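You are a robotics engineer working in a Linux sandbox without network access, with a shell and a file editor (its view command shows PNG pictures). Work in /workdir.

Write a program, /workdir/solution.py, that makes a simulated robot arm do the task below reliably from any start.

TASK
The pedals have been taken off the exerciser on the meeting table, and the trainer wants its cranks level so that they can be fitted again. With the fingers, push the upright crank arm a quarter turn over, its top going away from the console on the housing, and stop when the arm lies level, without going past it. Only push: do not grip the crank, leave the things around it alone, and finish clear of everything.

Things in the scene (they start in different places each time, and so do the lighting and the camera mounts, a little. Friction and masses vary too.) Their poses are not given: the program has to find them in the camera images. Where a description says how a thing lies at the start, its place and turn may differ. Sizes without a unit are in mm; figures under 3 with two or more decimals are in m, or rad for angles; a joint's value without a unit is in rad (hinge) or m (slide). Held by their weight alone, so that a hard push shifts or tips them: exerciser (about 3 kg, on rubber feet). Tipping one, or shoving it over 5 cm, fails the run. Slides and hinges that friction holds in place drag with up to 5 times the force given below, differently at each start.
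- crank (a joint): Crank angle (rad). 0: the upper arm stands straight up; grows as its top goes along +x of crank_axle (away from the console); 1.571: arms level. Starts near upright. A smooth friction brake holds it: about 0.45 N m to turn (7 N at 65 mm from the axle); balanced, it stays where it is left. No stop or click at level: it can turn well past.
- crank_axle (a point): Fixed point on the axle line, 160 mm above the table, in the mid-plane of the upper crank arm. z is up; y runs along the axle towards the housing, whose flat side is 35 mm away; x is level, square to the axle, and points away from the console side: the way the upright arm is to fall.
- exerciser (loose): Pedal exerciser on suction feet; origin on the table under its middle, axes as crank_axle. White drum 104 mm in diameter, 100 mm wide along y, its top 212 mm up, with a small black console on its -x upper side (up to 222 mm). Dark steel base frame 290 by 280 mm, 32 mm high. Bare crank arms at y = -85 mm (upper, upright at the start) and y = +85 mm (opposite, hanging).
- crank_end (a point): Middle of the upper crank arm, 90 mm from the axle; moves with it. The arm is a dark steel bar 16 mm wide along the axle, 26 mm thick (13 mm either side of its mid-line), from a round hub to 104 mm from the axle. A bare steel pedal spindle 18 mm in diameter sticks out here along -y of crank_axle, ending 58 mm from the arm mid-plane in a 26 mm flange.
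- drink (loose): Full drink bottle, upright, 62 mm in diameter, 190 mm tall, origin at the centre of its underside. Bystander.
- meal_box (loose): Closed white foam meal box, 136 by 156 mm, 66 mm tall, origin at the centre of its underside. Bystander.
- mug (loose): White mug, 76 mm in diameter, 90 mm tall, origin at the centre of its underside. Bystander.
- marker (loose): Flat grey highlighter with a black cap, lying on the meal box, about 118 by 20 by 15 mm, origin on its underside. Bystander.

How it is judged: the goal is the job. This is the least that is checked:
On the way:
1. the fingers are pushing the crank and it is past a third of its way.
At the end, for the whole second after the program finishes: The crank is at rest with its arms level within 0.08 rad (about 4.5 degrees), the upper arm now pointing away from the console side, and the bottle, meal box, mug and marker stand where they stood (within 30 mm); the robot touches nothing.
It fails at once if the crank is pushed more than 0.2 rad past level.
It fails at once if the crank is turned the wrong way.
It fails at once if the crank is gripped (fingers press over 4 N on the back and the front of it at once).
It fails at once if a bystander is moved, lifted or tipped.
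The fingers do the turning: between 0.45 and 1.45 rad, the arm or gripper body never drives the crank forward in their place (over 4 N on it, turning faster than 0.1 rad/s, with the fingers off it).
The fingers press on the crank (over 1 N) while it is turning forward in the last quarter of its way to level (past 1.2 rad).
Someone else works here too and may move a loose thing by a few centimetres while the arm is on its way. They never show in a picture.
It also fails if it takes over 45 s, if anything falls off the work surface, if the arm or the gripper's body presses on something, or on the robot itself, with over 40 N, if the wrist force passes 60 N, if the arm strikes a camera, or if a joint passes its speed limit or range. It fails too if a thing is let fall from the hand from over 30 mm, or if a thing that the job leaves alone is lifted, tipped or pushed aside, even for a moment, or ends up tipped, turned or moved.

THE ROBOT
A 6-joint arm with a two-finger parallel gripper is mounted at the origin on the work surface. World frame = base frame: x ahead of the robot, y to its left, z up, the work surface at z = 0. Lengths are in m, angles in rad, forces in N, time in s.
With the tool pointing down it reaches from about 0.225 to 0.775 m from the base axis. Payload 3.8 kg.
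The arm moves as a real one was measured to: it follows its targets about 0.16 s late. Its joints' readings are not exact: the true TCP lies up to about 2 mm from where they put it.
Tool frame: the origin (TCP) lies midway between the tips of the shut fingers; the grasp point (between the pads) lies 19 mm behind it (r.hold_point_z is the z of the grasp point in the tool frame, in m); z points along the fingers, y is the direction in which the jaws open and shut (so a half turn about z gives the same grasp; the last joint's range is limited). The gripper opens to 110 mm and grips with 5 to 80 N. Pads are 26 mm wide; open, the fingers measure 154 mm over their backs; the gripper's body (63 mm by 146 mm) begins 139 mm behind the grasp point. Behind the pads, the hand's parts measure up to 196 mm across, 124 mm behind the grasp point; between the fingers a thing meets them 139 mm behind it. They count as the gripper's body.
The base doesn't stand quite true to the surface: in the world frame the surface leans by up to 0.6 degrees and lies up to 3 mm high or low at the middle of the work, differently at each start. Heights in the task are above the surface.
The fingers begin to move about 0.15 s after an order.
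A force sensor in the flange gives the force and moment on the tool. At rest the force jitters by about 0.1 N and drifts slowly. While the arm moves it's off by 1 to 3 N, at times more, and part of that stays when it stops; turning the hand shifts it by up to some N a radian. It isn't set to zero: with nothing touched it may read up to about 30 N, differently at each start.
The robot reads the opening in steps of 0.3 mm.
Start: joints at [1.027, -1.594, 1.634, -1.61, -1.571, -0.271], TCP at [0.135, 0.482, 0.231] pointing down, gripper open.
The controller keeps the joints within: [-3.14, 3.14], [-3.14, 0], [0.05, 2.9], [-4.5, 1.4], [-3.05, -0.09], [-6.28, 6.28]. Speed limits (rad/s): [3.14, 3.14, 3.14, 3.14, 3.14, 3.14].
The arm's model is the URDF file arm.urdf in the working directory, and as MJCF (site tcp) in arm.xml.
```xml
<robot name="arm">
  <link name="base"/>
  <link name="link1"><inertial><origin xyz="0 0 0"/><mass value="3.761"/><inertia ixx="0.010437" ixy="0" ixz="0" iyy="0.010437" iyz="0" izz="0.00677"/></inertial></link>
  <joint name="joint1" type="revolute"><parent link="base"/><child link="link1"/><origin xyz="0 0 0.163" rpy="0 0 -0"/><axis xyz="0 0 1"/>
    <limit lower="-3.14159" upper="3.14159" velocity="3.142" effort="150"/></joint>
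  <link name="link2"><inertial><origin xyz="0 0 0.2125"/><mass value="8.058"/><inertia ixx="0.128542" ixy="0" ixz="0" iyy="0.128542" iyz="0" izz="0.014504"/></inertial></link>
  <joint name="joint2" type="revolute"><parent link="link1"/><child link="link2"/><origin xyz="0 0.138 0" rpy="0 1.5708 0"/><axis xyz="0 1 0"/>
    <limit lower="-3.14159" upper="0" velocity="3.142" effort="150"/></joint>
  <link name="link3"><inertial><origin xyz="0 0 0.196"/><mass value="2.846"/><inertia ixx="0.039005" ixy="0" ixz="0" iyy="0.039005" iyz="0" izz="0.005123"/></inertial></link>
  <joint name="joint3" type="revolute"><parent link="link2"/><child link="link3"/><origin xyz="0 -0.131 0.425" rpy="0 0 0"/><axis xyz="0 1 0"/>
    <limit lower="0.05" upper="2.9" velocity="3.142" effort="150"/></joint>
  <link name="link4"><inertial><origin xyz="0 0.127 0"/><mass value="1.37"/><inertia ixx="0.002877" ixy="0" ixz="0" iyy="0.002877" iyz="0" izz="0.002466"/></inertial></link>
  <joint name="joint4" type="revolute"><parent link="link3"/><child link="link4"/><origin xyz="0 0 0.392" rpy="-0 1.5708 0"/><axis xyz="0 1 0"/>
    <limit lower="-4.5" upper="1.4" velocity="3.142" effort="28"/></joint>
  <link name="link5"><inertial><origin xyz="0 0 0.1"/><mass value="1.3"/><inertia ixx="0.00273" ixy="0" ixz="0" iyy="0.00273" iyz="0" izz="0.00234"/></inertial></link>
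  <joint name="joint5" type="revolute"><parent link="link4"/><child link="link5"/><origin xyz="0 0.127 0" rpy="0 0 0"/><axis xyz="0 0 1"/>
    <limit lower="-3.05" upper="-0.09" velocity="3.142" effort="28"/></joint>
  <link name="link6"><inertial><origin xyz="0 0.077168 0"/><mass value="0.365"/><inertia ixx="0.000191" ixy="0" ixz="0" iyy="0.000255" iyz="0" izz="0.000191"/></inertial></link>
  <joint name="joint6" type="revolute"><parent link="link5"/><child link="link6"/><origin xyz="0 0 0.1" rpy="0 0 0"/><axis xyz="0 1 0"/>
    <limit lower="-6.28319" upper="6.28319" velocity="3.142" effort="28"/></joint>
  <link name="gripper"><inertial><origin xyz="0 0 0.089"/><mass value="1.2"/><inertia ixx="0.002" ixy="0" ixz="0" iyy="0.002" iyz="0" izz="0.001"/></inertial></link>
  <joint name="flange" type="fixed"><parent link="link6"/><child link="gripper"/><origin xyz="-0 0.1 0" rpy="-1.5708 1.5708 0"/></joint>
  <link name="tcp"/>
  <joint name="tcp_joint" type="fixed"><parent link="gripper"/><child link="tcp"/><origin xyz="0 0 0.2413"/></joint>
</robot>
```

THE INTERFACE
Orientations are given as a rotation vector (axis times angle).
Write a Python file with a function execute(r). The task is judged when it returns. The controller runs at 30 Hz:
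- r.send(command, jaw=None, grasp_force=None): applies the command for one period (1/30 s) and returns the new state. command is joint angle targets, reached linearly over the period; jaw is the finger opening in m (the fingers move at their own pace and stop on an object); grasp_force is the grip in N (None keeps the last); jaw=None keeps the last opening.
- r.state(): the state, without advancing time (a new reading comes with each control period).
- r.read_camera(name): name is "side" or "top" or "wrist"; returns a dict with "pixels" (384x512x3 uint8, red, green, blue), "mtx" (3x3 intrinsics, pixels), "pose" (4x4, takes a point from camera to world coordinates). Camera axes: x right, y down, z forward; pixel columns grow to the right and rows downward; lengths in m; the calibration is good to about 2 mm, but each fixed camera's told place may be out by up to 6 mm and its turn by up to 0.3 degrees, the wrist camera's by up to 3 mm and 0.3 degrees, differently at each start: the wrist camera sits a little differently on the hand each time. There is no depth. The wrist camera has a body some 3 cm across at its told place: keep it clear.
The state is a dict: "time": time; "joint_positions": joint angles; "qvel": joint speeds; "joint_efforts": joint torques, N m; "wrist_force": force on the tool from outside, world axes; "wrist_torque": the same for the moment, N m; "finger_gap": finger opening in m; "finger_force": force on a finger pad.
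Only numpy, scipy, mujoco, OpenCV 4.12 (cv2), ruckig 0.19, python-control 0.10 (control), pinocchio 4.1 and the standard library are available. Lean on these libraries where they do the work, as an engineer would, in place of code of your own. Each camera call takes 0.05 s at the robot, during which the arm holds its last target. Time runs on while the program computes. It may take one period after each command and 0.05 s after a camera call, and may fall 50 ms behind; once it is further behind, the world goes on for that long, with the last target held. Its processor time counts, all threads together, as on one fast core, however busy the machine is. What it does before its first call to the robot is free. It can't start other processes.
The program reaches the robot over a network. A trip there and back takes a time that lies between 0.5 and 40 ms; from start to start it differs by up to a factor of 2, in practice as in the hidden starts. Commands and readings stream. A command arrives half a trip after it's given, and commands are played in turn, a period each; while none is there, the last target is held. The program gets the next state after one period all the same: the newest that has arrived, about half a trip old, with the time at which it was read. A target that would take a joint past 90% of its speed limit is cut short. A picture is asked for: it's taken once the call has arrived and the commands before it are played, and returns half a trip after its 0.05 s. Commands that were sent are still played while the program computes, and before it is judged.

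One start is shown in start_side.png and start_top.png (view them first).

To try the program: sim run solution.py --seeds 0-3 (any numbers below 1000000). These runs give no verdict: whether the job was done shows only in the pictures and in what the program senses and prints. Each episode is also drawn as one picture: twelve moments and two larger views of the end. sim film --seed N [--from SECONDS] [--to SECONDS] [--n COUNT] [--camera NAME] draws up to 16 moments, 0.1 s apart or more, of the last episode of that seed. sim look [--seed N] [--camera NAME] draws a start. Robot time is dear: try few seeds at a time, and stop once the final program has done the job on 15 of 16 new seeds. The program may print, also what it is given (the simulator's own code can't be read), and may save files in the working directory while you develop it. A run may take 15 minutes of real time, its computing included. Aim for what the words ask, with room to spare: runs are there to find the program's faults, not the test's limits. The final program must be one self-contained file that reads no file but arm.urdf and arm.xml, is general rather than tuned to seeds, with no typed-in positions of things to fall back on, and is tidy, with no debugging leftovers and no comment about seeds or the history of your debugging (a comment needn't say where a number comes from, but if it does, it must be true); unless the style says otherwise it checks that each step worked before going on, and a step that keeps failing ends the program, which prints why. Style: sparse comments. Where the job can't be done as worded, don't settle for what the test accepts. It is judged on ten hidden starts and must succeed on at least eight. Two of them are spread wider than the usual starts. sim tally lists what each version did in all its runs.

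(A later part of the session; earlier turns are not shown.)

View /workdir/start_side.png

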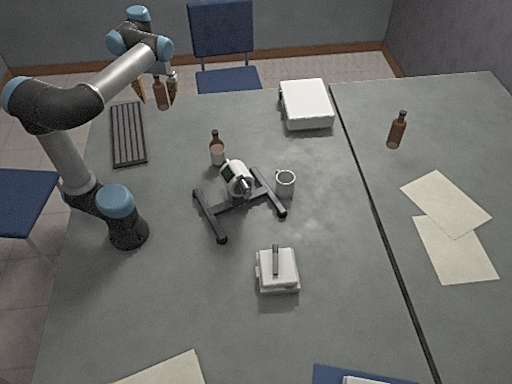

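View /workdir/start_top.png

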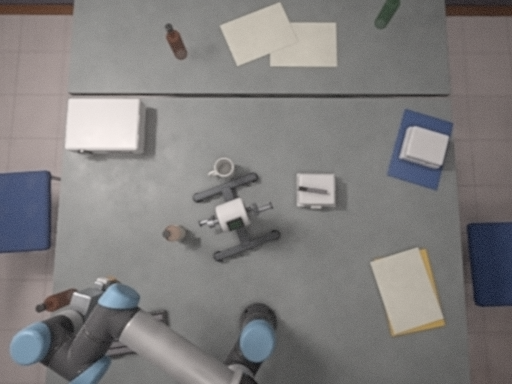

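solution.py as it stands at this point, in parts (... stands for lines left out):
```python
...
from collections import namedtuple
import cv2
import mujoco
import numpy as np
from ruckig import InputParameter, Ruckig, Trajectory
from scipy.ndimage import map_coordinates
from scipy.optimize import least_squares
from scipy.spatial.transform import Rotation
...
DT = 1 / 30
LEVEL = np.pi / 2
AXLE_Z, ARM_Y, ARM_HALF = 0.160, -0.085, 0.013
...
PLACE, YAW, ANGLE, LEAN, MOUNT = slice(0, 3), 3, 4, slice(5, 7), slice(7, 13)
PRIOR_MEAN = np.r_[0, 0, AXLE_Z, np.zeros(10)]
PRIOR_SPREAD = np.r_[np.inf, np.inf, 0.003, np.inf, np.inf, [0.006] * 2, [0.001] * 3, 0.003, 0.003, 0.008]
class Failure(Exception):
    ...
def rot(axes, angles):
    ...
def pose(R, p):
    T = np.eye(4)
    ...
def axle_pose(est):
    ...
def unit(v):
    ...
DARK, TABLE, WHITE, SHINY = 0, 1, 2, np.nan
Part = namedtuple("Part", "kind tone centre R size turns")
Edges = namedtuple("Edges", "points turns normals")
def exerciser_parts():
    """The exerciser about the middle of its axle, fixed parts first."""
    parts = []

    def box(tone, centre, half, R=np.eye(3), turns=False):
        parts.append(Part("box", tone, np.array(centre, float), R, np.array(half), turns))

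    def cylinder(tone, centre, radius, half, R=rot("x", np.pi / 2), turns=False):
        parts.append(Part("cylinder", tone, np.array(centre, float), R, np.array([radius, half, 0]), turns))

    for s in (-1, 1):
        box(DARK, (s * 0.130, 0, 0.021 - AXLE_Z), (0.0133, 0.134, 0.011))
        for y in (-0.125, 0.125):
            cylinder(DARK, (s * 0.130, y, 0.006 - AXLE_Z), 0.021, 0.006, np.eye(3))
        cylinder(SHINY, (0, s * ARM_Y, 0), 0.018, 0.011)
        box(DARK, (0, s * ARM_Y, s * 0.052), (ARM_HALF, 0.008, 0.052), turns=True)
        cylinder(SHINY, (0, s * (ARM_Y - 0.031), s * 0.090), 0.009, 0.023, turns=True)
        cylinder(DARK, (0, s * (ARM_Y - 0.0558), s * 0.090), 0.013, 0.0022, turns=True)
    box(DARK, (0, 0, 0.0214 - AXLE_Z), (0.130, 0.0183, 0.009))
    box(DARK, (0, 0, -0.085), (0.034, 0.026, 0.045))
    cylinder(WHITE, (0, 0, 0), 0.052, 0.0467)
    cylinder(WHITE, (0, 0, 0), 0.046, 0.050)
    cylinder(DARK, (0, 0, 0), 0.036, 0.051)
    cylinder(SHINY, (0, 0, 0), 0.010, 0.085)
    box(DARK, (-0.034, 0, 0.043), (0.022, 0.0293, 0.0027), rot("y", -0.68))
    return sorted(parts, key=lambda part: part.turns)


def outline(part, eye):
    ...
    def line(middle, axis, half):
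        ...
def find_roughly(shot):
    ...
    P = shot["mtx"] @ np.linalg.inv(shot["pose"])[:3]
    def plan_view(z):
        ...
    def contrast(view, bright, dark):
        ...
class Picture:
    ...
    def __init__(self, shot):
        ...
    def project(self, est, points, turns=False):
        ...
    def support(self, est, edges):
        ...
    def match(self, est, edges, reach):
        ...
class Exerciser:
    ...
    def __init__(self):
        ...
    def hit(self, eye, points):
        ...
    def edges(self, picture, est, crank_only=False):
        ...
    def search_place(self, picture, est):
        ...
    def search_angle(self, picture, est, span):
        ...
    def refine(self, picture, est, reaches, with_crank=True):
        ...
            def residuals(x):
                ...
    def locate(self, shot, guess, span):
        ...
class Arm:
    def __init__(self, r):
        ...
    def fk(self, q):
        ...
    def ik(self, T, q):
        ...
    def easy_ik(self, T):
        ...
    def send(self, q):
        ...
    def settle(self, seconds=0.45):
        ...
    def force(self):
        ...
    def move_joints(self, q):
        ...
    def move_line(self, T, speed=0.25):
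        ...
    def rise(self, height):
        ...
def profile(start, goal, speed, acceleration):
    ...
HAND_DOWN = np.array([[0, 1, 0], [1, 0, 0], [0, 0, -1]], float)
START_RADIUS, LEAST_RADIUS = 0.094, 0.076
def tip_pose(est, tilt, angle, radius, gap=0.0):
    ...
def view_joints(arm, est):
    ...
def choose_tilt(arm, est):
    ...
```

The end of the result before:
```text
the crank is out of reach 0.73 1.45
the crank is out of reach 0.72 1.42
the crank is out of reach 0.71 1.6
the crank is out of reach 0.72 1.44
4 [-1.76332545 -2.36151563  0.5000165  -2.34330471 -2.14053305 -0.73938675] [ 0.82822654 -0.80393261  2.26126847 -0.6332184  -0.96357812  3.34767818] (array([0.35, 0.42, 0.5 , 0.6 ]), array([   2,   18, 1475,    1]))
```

```bash
cd /workdir; cat solution.py dev1.py > run1.py; sim run run1.py --seeds 0-2
```

```text
seed 0: ran (26.47 s, 1.22 s of it while the program computed)
  peaks (forces smoothed over 0.04 s; joint_speed as a share of its limit): {'wrist_N': 16.64, 'joint_speed': 0.57}
  printed:
    data/p_570_-45.pkl
    t 3.7 cpu 0.52 [ 0.564  -0.0439  0.1612 -0.4728  0.1834  0.0028  0.0031  0.0001 -0.0001  0.0001  0.0008 -0.0003 -0.005 ] [(132, 0.89), (403, 0.86)]
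    t 6.2 cpu 0.35 [ 0.5643 -0.0429  0.1605 -0.4681  0.1873  0.0016  0.0034  0.     -0.      0.0001  0.0004 -0.0007 -0.0029] [(63, 0.89), (221, 0.7)]
    t 17.4 cpu 0.26 [ 0.5648 -0.042   0.1589 -0.4774  1.435   0.0001  0.0017 -0.0001  0.     -0.0001 -0.0001 -0.0005 -0.0003] [(67, 0.92), (92, 0.55)]
    t 18.7 cpu 0.29 [ 0.5651 -0.0423  0.1594 -0.4739  1.4408  0.0005  0.0024 -0.      0.     -0.0001  0.     -0.0006 -0.0012] [(71, 0.95), (121, 0.57)]
    t 21.4 cpu 0.42 [ 0.5632 -0.0435  0.1616 -0.4681  1.4584  0.0029  0.0028  0.0001 -0.0001  0.0001  0.0009 -0.0002 -0.005 ] [(133, 0.85), (353, 0.7)]
    t 24.9 cpu 0.46 [ 0.5632 -0.0406  0.1604 -0.469   1.4817 -0.0036  0.002   0.     -0.      0.      0.0003 -0.0006 -0.0044] [(173, 0.96), (373, 0.74)]
seed 1: ran (25.37 s, 0.98 s of it while the program computed)
  peaks (forces smoothed over 0.04 s; joint_speed as a share of its limit): {'wrist_N': 15.84, 'joint_speed': 0.38}
  printed:
    data/p_605_260.pkl
    t 3.4 cpu 0.55 [ 0.6156  0.2552  0.1599  0.7117 -0.122   0.0016  0.0057 -0.      0.     -0.      0.0003 -0.0011 -0.0064] [(52, 0.7), (358, 0.79)]
    t 5.9 cpu 0.33 [ 0.6151  0.2554  0.1602  0.7101 -0.1202  0.0018  0.0036  0.     -0.      0.      0.0004 -0.0008 -0.0031] [(38, 0.78), (192, 0.69)]
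    t 19.0 cpu 0.29 [ 0.6148  0.2577  0.1576  0.7069  1.4089 -0.0002  0.0042 -0.0001  0.0001 -0.0002 -0.0004 -0.0012 -0.0005] [(67, 0.93), (81, 0.47)]
    t 20.3 cpu 0.29 [ 0.615   0.2575  0.1583  0.7082  1.4102 -0.0003  0.0044 -0.0001  0.     -0.0002 -0.0003 -0.0012 -0.0008] [(72, 1.0), (121, 0.56)]
    t 23.0 cpu 0.46 [ 0.6155  0.2554  0.1596  0.7166  1.4265  0.0018  0.0072 -0.      0.     -0.      0.0003 -0.0015 -0.0078] [(101, 0.68), (342, 0.72)]
seed 2: ran (24.93 s, 1.01 s of it while the program computed)
  peaks (forces smoothed over 0.04 s; joint_speed as a share of its limit): {'wrist_N': 17.01, 'joint_speed': 0.38}
  printed:
    data/p_535_-120.pkl
    t 4.1 cpu 0.51 [ 0.5311 -0.1172  0.1574 -0.0722  0.0508  0.0061  0.0022 -0.0001  0.0001 -0.0002  0.0008 -0.0006 -0.0064] [(76, 0.82), (350, 0.8)]
    t 6.6 cpu 0.35 [ 0.5335 -0.1156  0.155  -0.0748  0.0612  0.0017  0.0058 -0.0003  0.0001 -0.0005 -0.0004 -0.0022 -0.0024] [(62, 0.9), (247, 0.81)]
    t 18.6 cpu 0.30 [ 0.5324 -0.1145  0.156  -0.0744  1.4881  0.0017  0.0034 -0.0002  0.0001 -0.0004 -0.0002 -0.001  -0.0009] [(69, 0.99), (93, 0.57)]
    t 19.9 cpu 0.30 [ 0.5329 -0.1141  0.1555 -0.0793  1.4826  0.0012  0.0017 -0.0002  0.0001 -0.0004 -0.0004 -0.0006  0.0004] [(65, 0.98), (122, 0.59)]
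    t 22.6 cpu 0.41 [ 0.5316 -0.1156  0.1573 -0.0711  1.505   0.0016  0.0043 -0.0001  0.0001 -0.0002 -0.0001 -0.0012 -0.0046] [(76, 0.55), (358, 0.74)]
seed 0 drawn, picture: /workdir/pics/film_7_0.png
seed 1 drawn, picture: /workdir/pics/film_7_1.png
seed 2 drawn, picture: /workdir/pics/film_7_2.png
3 run
```

```bash
cd /workdir; cat > plot.py <<'E'
import pickle,sys,numpy as np,matplotlib;matplotlib.use('Agg');import matplotlib.pyplot as plt
fs=sys.argv[1:];f,ax=plt.subplots(3,len(fs),figsize=(6*len(fs),11),squeeze=False)
for i,n in enumerate(fs):
    L=np.array(pickle.load(open(n,'rb'))['log']);t=L[:,0];p=L[:,3:6];F=-L[:,6:9]
    r=np.sqrt(p[:,0]**2+p[:,2]**2-.013**2);a=np.arctan2(p[:,0],p[:,2])+np.arctan2(.013,r)
    ft=F[:,0]*np.cos(a)-F[:,2]*np.sin(a);fr=-(F[:,0]*np.sin(a)+F[:,2]*np.cos(a))
    ax[0,i].plot(t,ft,t,fr,t,F[:,1],t,ft*r*10);ax[0,i].legend(['tan','inward','y','10*torque']);ax[0,i].grid();ax[0,i].set_title(n)
    ax[1,i].plot(t,r*1e3,t,L[:,2]*1e3,t,-p[:,1]*1e3,t,L[:,9]*1e3+80);ax[1,i].grid()
    ax[2,i].plot(t,a,t,L[:,1],t,np.clip(fr/np.maximum(ft,2),-1,2));ax[2,i].grid()
plt.tight_layout();plt.savefig('w.png',dpi=80)
E
python plot.py data/p_570_-45.pkl data/p_605_260.pkl data/p_535_-120.pkl
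cat > show.py <<'E'
from solution import *
import pickle,sys
ex=Exerciser();rows=[]
for n in sys.argv[1:]:
    ims=[]
    for s,g,sp,e in pickle.load(open(n,'rb'))['looks']:
        e=g if e is None else e;p=Picture(s);ed=ex.edges(p,e);k=2
        im=cv2.resize(s['pixels'],None,fx=k,fy=k,interpolation=cv2.INTER_CUBIC)
        for u,t in zip(p.project(e,ed.points,ed.turns),ed.turns):
            cv2.circle(im,tuple(np.int32(np.round(((u+.5)*k-.5)*16))),10,(255,0,0) if t else (0,255,0),-1,cv2.LINE_AA,4)
        ims.append(im[120:660,180:860])
    while len(ims)%3: ims.append(ims[0]*0)
    rows+=[np.hstack(ims[i:i+3]) for i in range(0,len(ims),3)]
cv2.imwrite('m.png',np.vstack(rows)[...,::-1])
E
python show.py data/p_570_-45.pkl data/p_535_-120.pkl
```

View /workdir/w.png

View /workdir/m.png

View /workdir/pics/film_7_0.png

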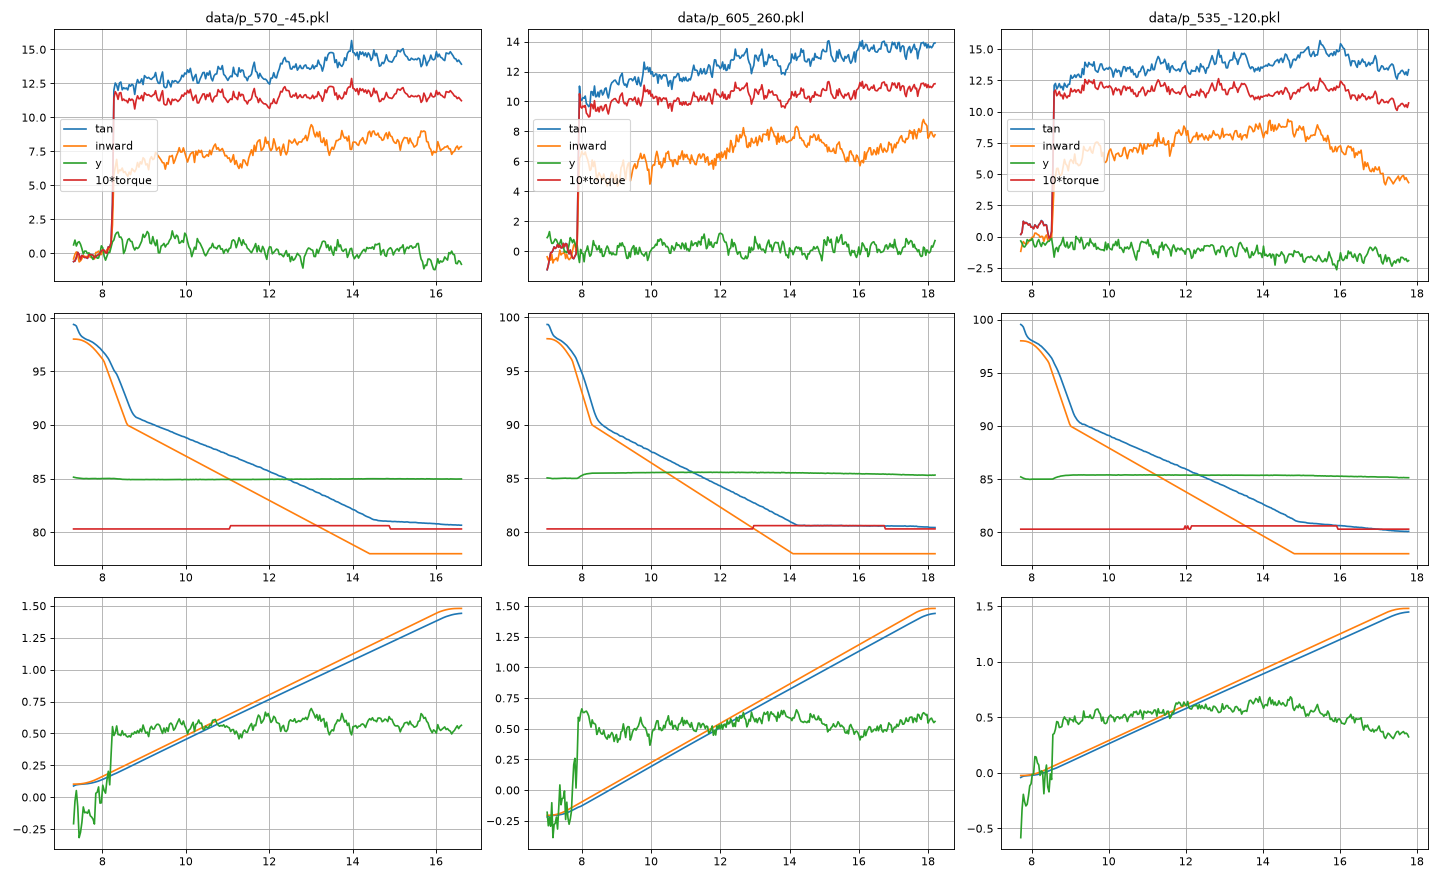

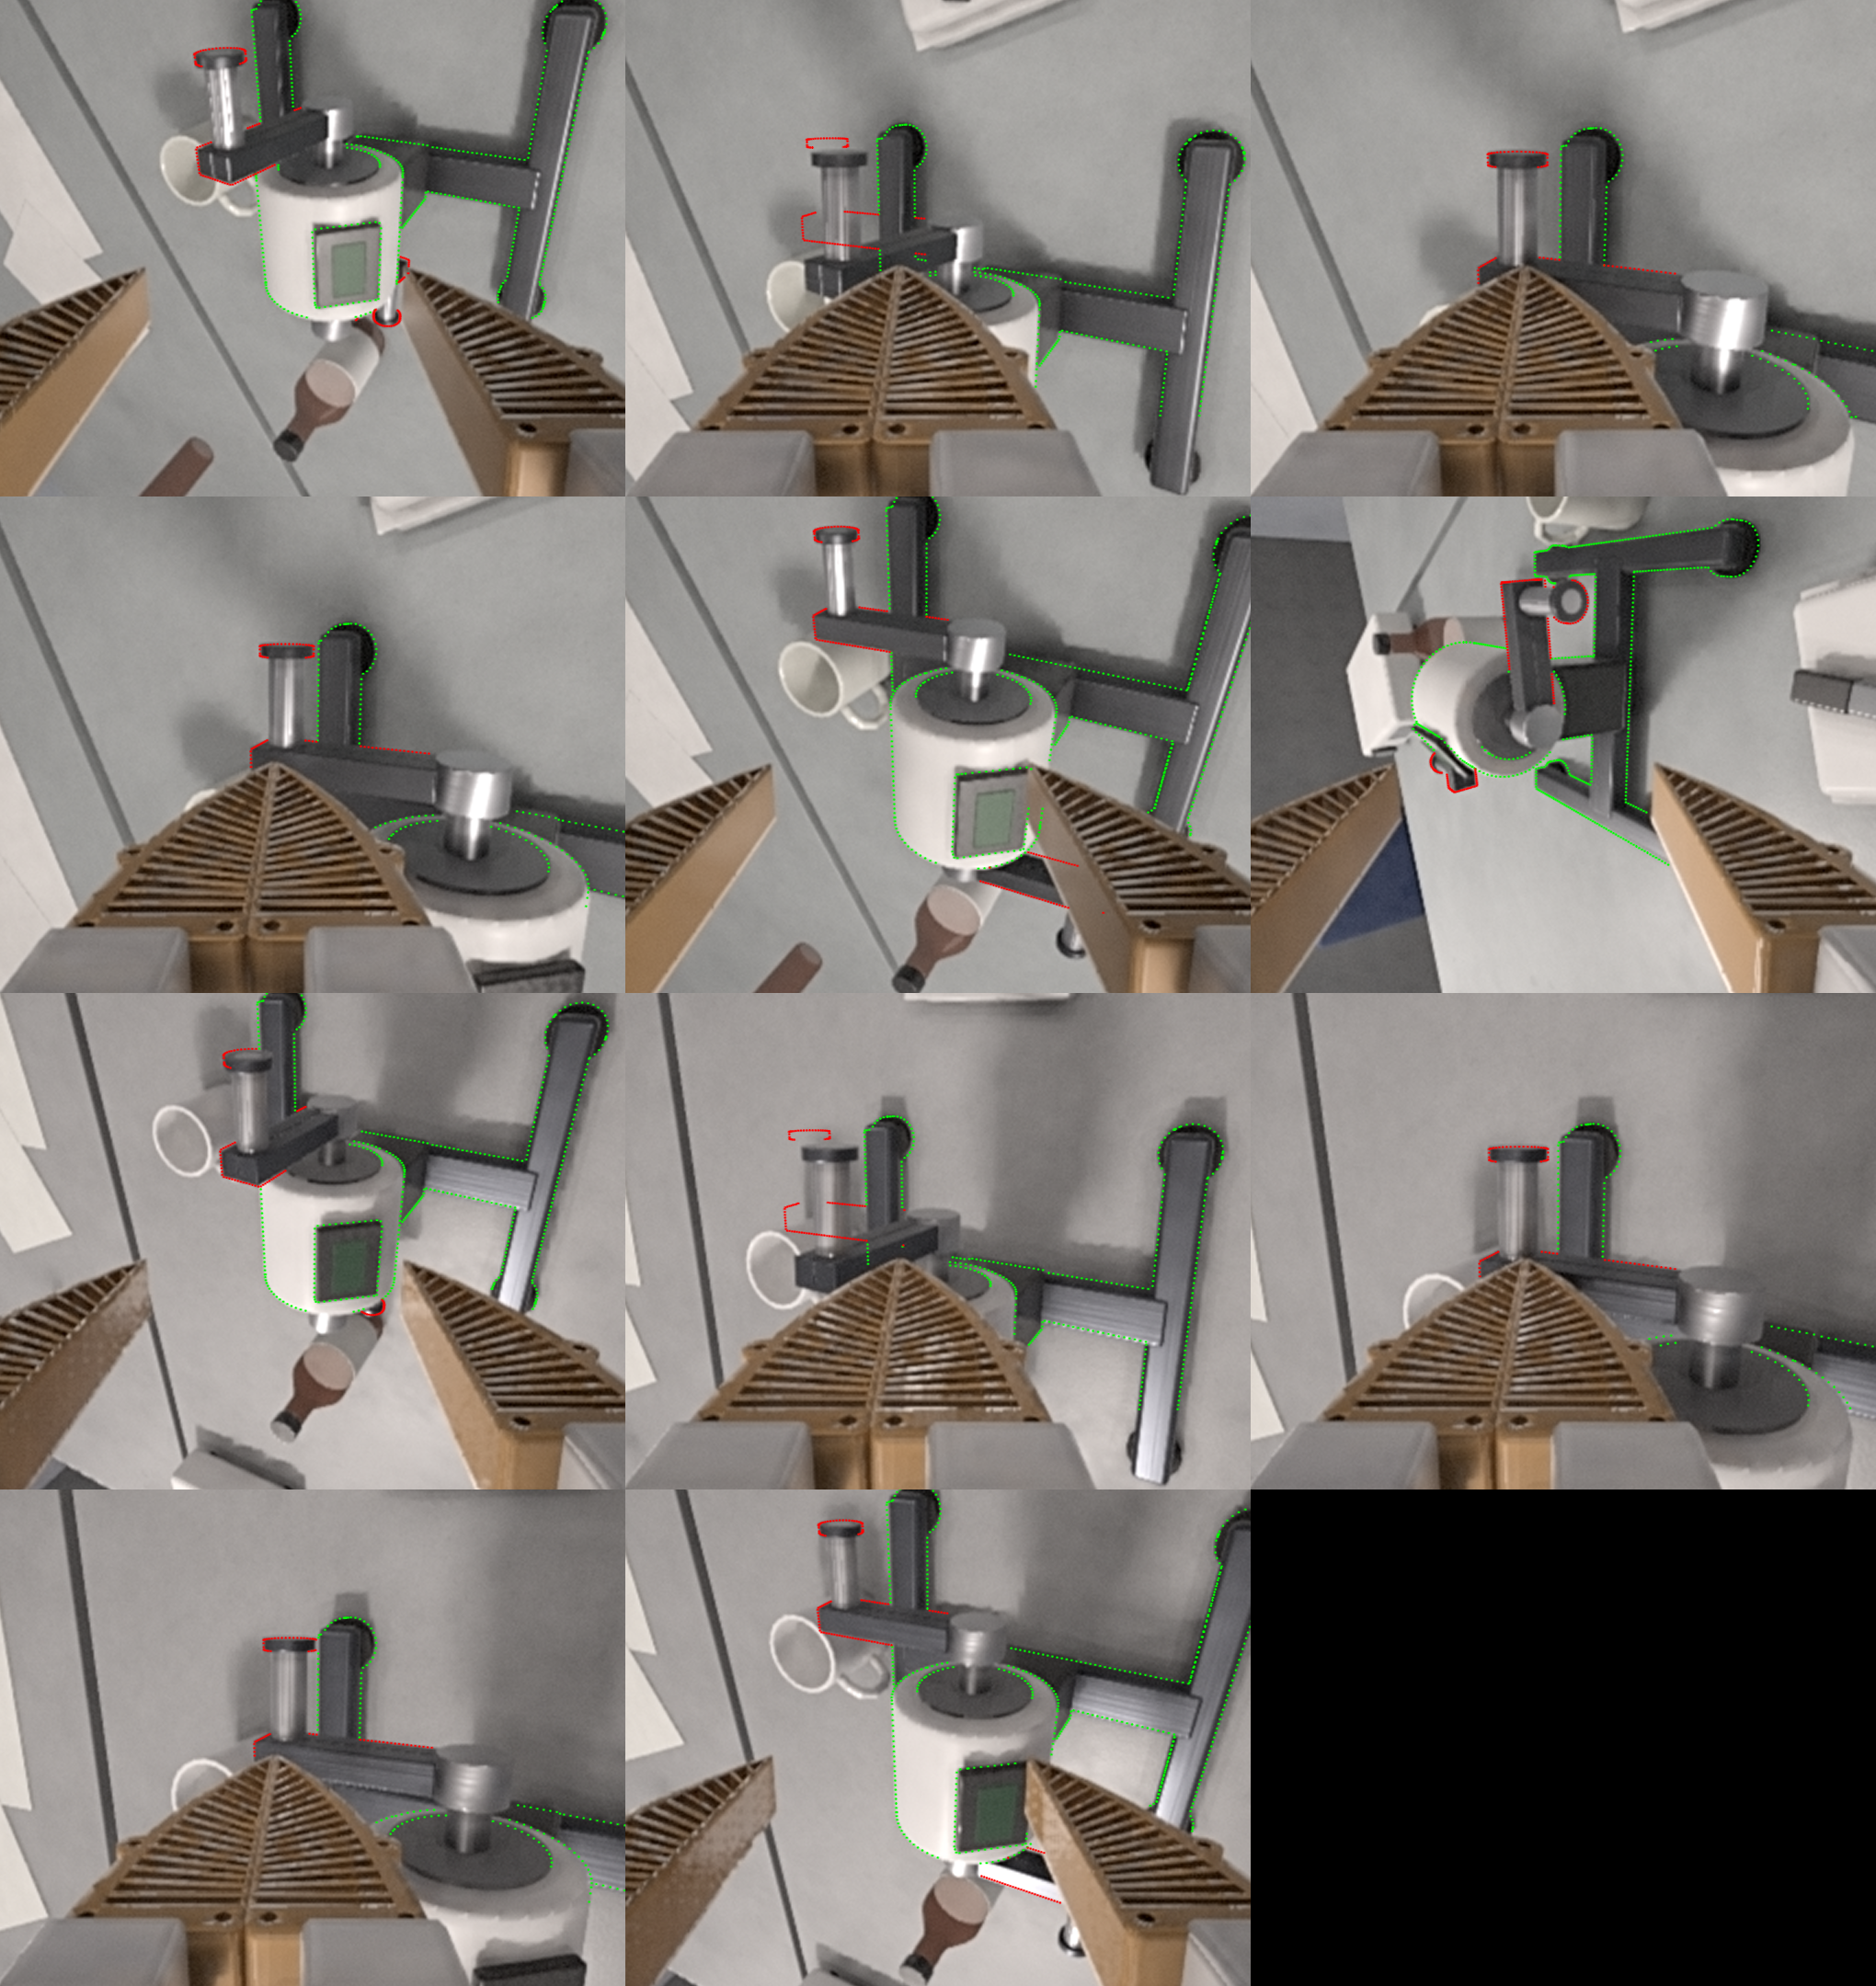

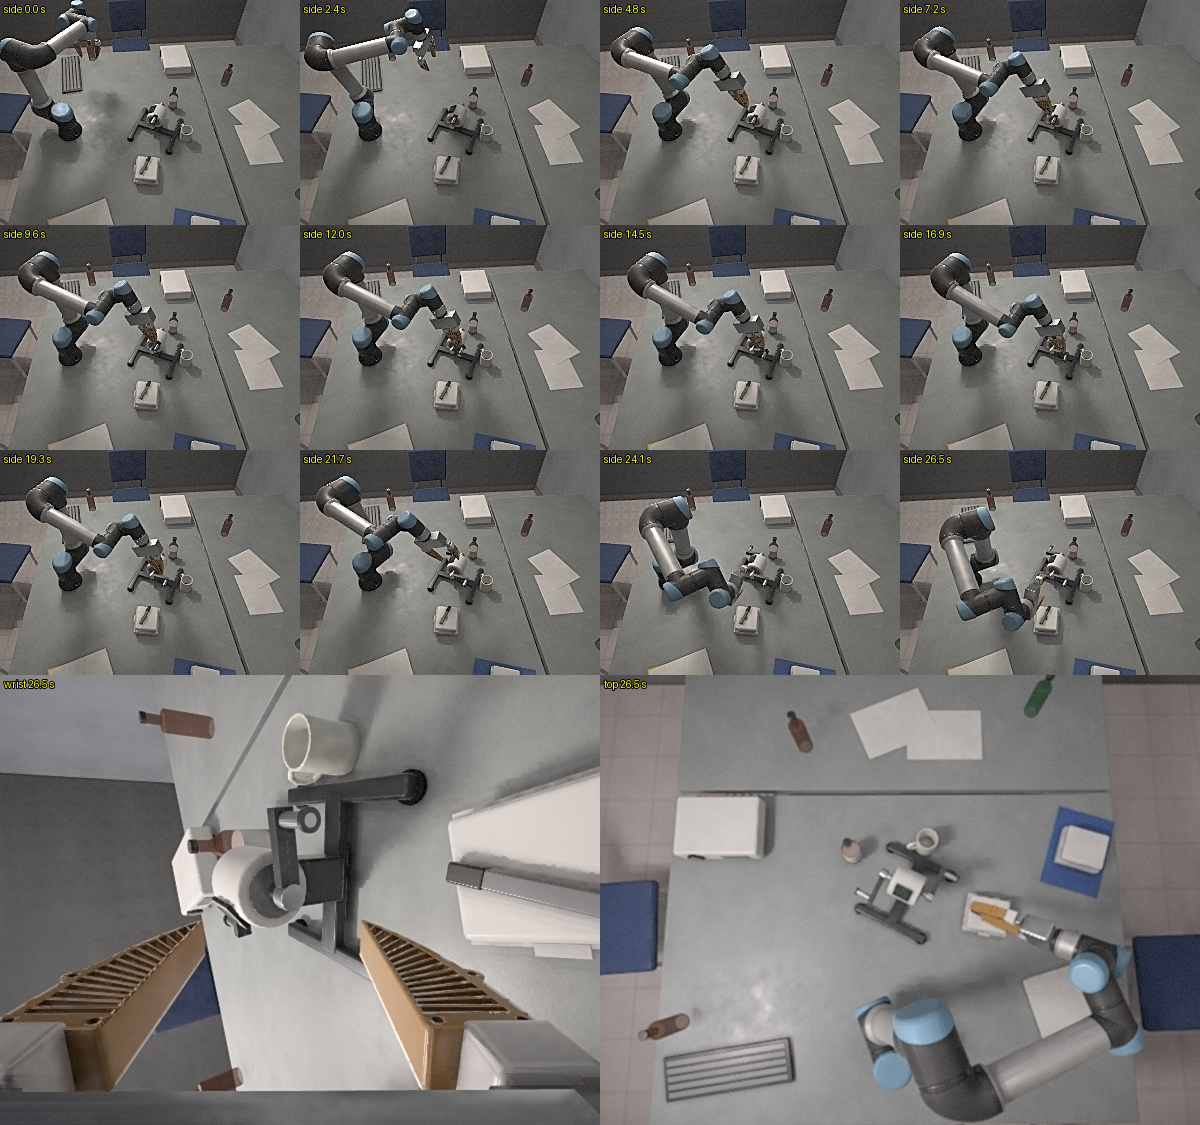

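```bash
cd /workdir; sed -i 's/0.036, 0.051)/0.036, 0.0501)/' solution.py; cat > dev2.py <<'E'

import pickle,time
def execute(r):
    np.set_printoptions(precision=4,suppress=True,linewidth=170)
    ex=Exerciser(); arm=Arm(r); rec=dict(looks=[],log=[])
    est=find_roughly(r.read_camera('top')); est[ANGLE]=0.2
    name='data/q_%d_%d.pkl'%(1000*est[0],1000*est[1]);print(name)
    def look(g,span):
        arm.settle(); s=r.read_camera('wrist'); e=ex.locate(s,g,span); rec['looks'].append((s,g.copy(),span,None if e is None else e.copy()))
        print('t %.1f'%(arm.state['time']),None if e is None else e[:7],ex.quality); pickle.dump(rec,open(name,'wb')); return e
    arm.rise(0.34); arm.move_joints(view_joints(arm,est))
    est=look(est,0.6)
    tilt=-0.1; arm.jaw=0
    T=tip_pose(est,tilt,est[ANGLE],START_RADIUS,0.025); U=T.copy(); U[2,3]+=0.04
    arm.move_line(U);arm.move_line(T)
    est=look(est,0.12); arm.settle(0.3)
    arm.move_line(tip_pose(est,tilt,est[ANGLE]-0.1,0.1))
    a0=est[ANGLE]
    for (a,) in profile([a0-0.1],[1.52],[0.16],[0.3]):
        rad=np.interp(a-a0,[-0.1,0.06,0.8],[0.1,0.089,0.080])
        tl=np.interp(a,[0.5,LEVEL],[tilt,0.3])
        arm.send(arm.ik(tip_pose(est,tl,a,rad),arm.q))
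        B=axle_pose(est); p=(np.linalg.inv(B)@arm.fk(arm.state['joint_positions']))[:3,3]
        rec['log'].append(np.r_[arm.state['time'],a,rad,p,B[:3,:3].T@arm.force(),arm.state['finger_gap'],arm.state['finger_force']])
        if np.linalg.norm(arm.force())>45: print('force');break
    arm.settle(0.5); est[ANGLE]=a
    p=(np.linalg.inv(B)@arm.fk(arm.state['joint_positions']))[:3,3]
    print('kin',np.arctan2(p[0],p[2])+np.arcsin(.013/np.hypot(p[0],p[2])))
    arm.move_line(tip_pose(est,tl,a,rad,0.12)); arm.jaw=0.11
    for f,i in ((0.5,0.3),(0.5,0.55),(0.2,0.6),(0,0.9),(0,-0.9)):
        R=rot('y',-f)@rot('x',i)@HAND_DOWN
        q=arm.easy_ik(axle_pose(est)@pose(R,np.array([0.04,-0.055 if i>0 else 0.05,0])-R[:,2]*0.15+R[:,0]*0.03))
        if q is not None and i>0:
            arm.move_joints(q); print(f,i,end=' '); look(est,0.2)
E
cat solution.py dev2.py > run1.py; sim run run1.py --seeds 1-4
```

```text
seed 1: ran (25.32 s, 0.94 s of it while the program computed)
  peaks (forces smoothed over 0.04 s; joint_speed as a share of its limit): {'wrist_N': 27.09, 'joint_speed': 0.38}
  printed:
    data/q_605_260.pkl
    t 3.4 [ 0.6156  0.2552  0.1599  0.7117 -0.1218  0.0017  0.0056] [(52, 0.7), (373, 0.79)]
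    t 6.3 [ 0.6152  0.2565  0.1578  0.7085 -0.1103 -0.0035  0.0035] [(41, 0.75), (263, 0.86)]
    kin 1.5008513736137468
    0.5 0.3 t 22.0 [0.6155 0.2552 0.1602 0.7174 1.5221 0.0019 0.0071] [(101, 0.66), (357, 0.71)]
    0.5 0.55 t 23.7 [0.6149 0.2561 0.1592 0.7132 1.5024 0.0002 0.0071] [(131, 0.82), (395, 0.67)]
seed 2: ran (28.72 s, 1.52 s of it while the program computed)
  peaks (forces smoothed over 0.04 s; joint_speed as a share of its limit): {'wrist_N': 20.91, 'joint_speed': 0.38}
  printed:
    data/q_535_-120.pkl
    t 4.1 [ 0.5311 -0.117   0.1573 -0.0727  0.0512  0.0058  0.0022] [(76, 0.82), (373, 0.81)]
    t 7.0 [ 0.5319 -0.1158  0.156  -0.0767  0.0551 -0.0029  0.002 ] [(35, 0.67), (227, 0.8)]
    kin 1.501368680236686
    0.5 0.3 t 21.7 [ 0.5311 -0.1164  0.1579 -0.069   1.5424  0.0035  0.0038] [(90, 0.61), (380, 0.78)]
    0.5 0.55 t 23.4 [ 0.5312 -0.1151  0.1571 -0.0707  1.5235  0.0011  0.0048] [(116, 0.72), (422, 0.78)]
    0.2 0.6 t 25.2 [ 0.5306 -0.1145  0.1571 -0.0735  1.5222  0.0013  0.0031] [(63, 0.59), (427, 0.81)]
    0 0.9 t 27.1 [ 0.5302 -0.1135  0.1589 -0.0761  1.5306 -0.0034  0.002 ] [(85, 0.61), (404, 0.75)]
seed 3: ran (30.24 s, 1.38 s of it while the program computed)
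  peaks (forces smoothed over 0.04 s; joint_speed as a share of its limit): {'wrist_N': 42.11, 'joint_speed': 0.38}
  printed:
    data/q_480_-15.pkl
    t 4.0 [ 0.4837 -0.0088  0.1563 -0.1919 -0.2464  0.0039 -0.0035] [(53, 0.9), (387, 0.8)]
    t 6.9 [ 0.4855 -0.0091  0.1567 -0.1952 -0.2605 -0.0034 -0.0035] [(28, 0.64), (217, 0.7)]
    kin 1.5092888840698273
    0.5 0.3 t 23.6 [ 0.4838 -0.0085  0.157  -0.191   1.5116  0.0032 -0.0031] [(98, 0.69), (361, 0.75)]
    0.5 0.55 t 25.2 [ 0.4835 -0.0083  0.157  -0.1919  1.5065  0.0038 -0.0027] [(113, 0.72), (414, 0.78)]
    0.2 0.6 t 26.9 [ 0.4835 -0.0079  0.1569 -0.1964  1.5146  0.0022 -0.0033] [(49, 0.59), (459, 0.87)]
    0 0.9 t 28.6 [ 0.4835 -0.0064  0.1574 -0.1959  1.5272 -0.0034 -0.0025] [(136, 0.96), (405, 0.76)]
seed 4: ran (28.28 s, 1.4 s of it while the program computed)
  peaks (forces smoothed over 0.04 s; joint_speed as a share of its limit): {'wrist_N': 27.59, 'joint_speed': 0.38}
  printed:
    data/q_470_15.pkl
    t 4.0 [ 0.47    0.0077  0.1602 -0.403   0.0589 -0.0027  0.0042] [(86, 0.95), (407, 0.88)]
    t 6.9 [ 0.4689  0.0086  0.1589 -0.4023  0.063  -0.0085  0.0013] [(40, 0.78), (234, 0.88)]
    kin 1.5082591149496967
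    0.5 0.3 t 21.6 [ 0.4702  0.0079  0.16   -0.3999  1.5498 -0.0028  0.0053] [(135, 0.73), (430, 0.88)]
    0.5 0.55 t 23.3 [ 0.4707  0.0092  0.1596 -0.4001  1.5518 -0.0037  0.005 ] [(169, 0.92), (507, 0.88)]
    0.2 0.6 t 25.0 [ 0.4701  0.0102  0.1591 -0.4028  1.5565 -0.0046  0.0034] [(95, 0.71), (477, 0.88)]
    0 0.9 t 26.7 [ 0.4697  0.0122  0.16   -0.4057  1.5628 -0.0071  0.0012] [(130, 0.92), (379, 0.71)]
seed 1 drawn, picture: /workdir/pics/film_11_1.png
seed 2 drawn, picture: /workdir/pics/film_11_2.png
seed 3 drawn, picture: /workdir/pics/film_11_3.png
seed 4 drawn, picture: /workdir/pics/film_11_4.png
4 run
```

```bash
cd /workdir; python plot.py data/q_605_260.pkl data/q_535_-120.pkl data/q_480_-15.pkl data/q_470_15.pkl; python show.py data/q_535_-120.pkl data/q_480_-15.pkl
```

View /workdir/w.png

View /workdir/m.png

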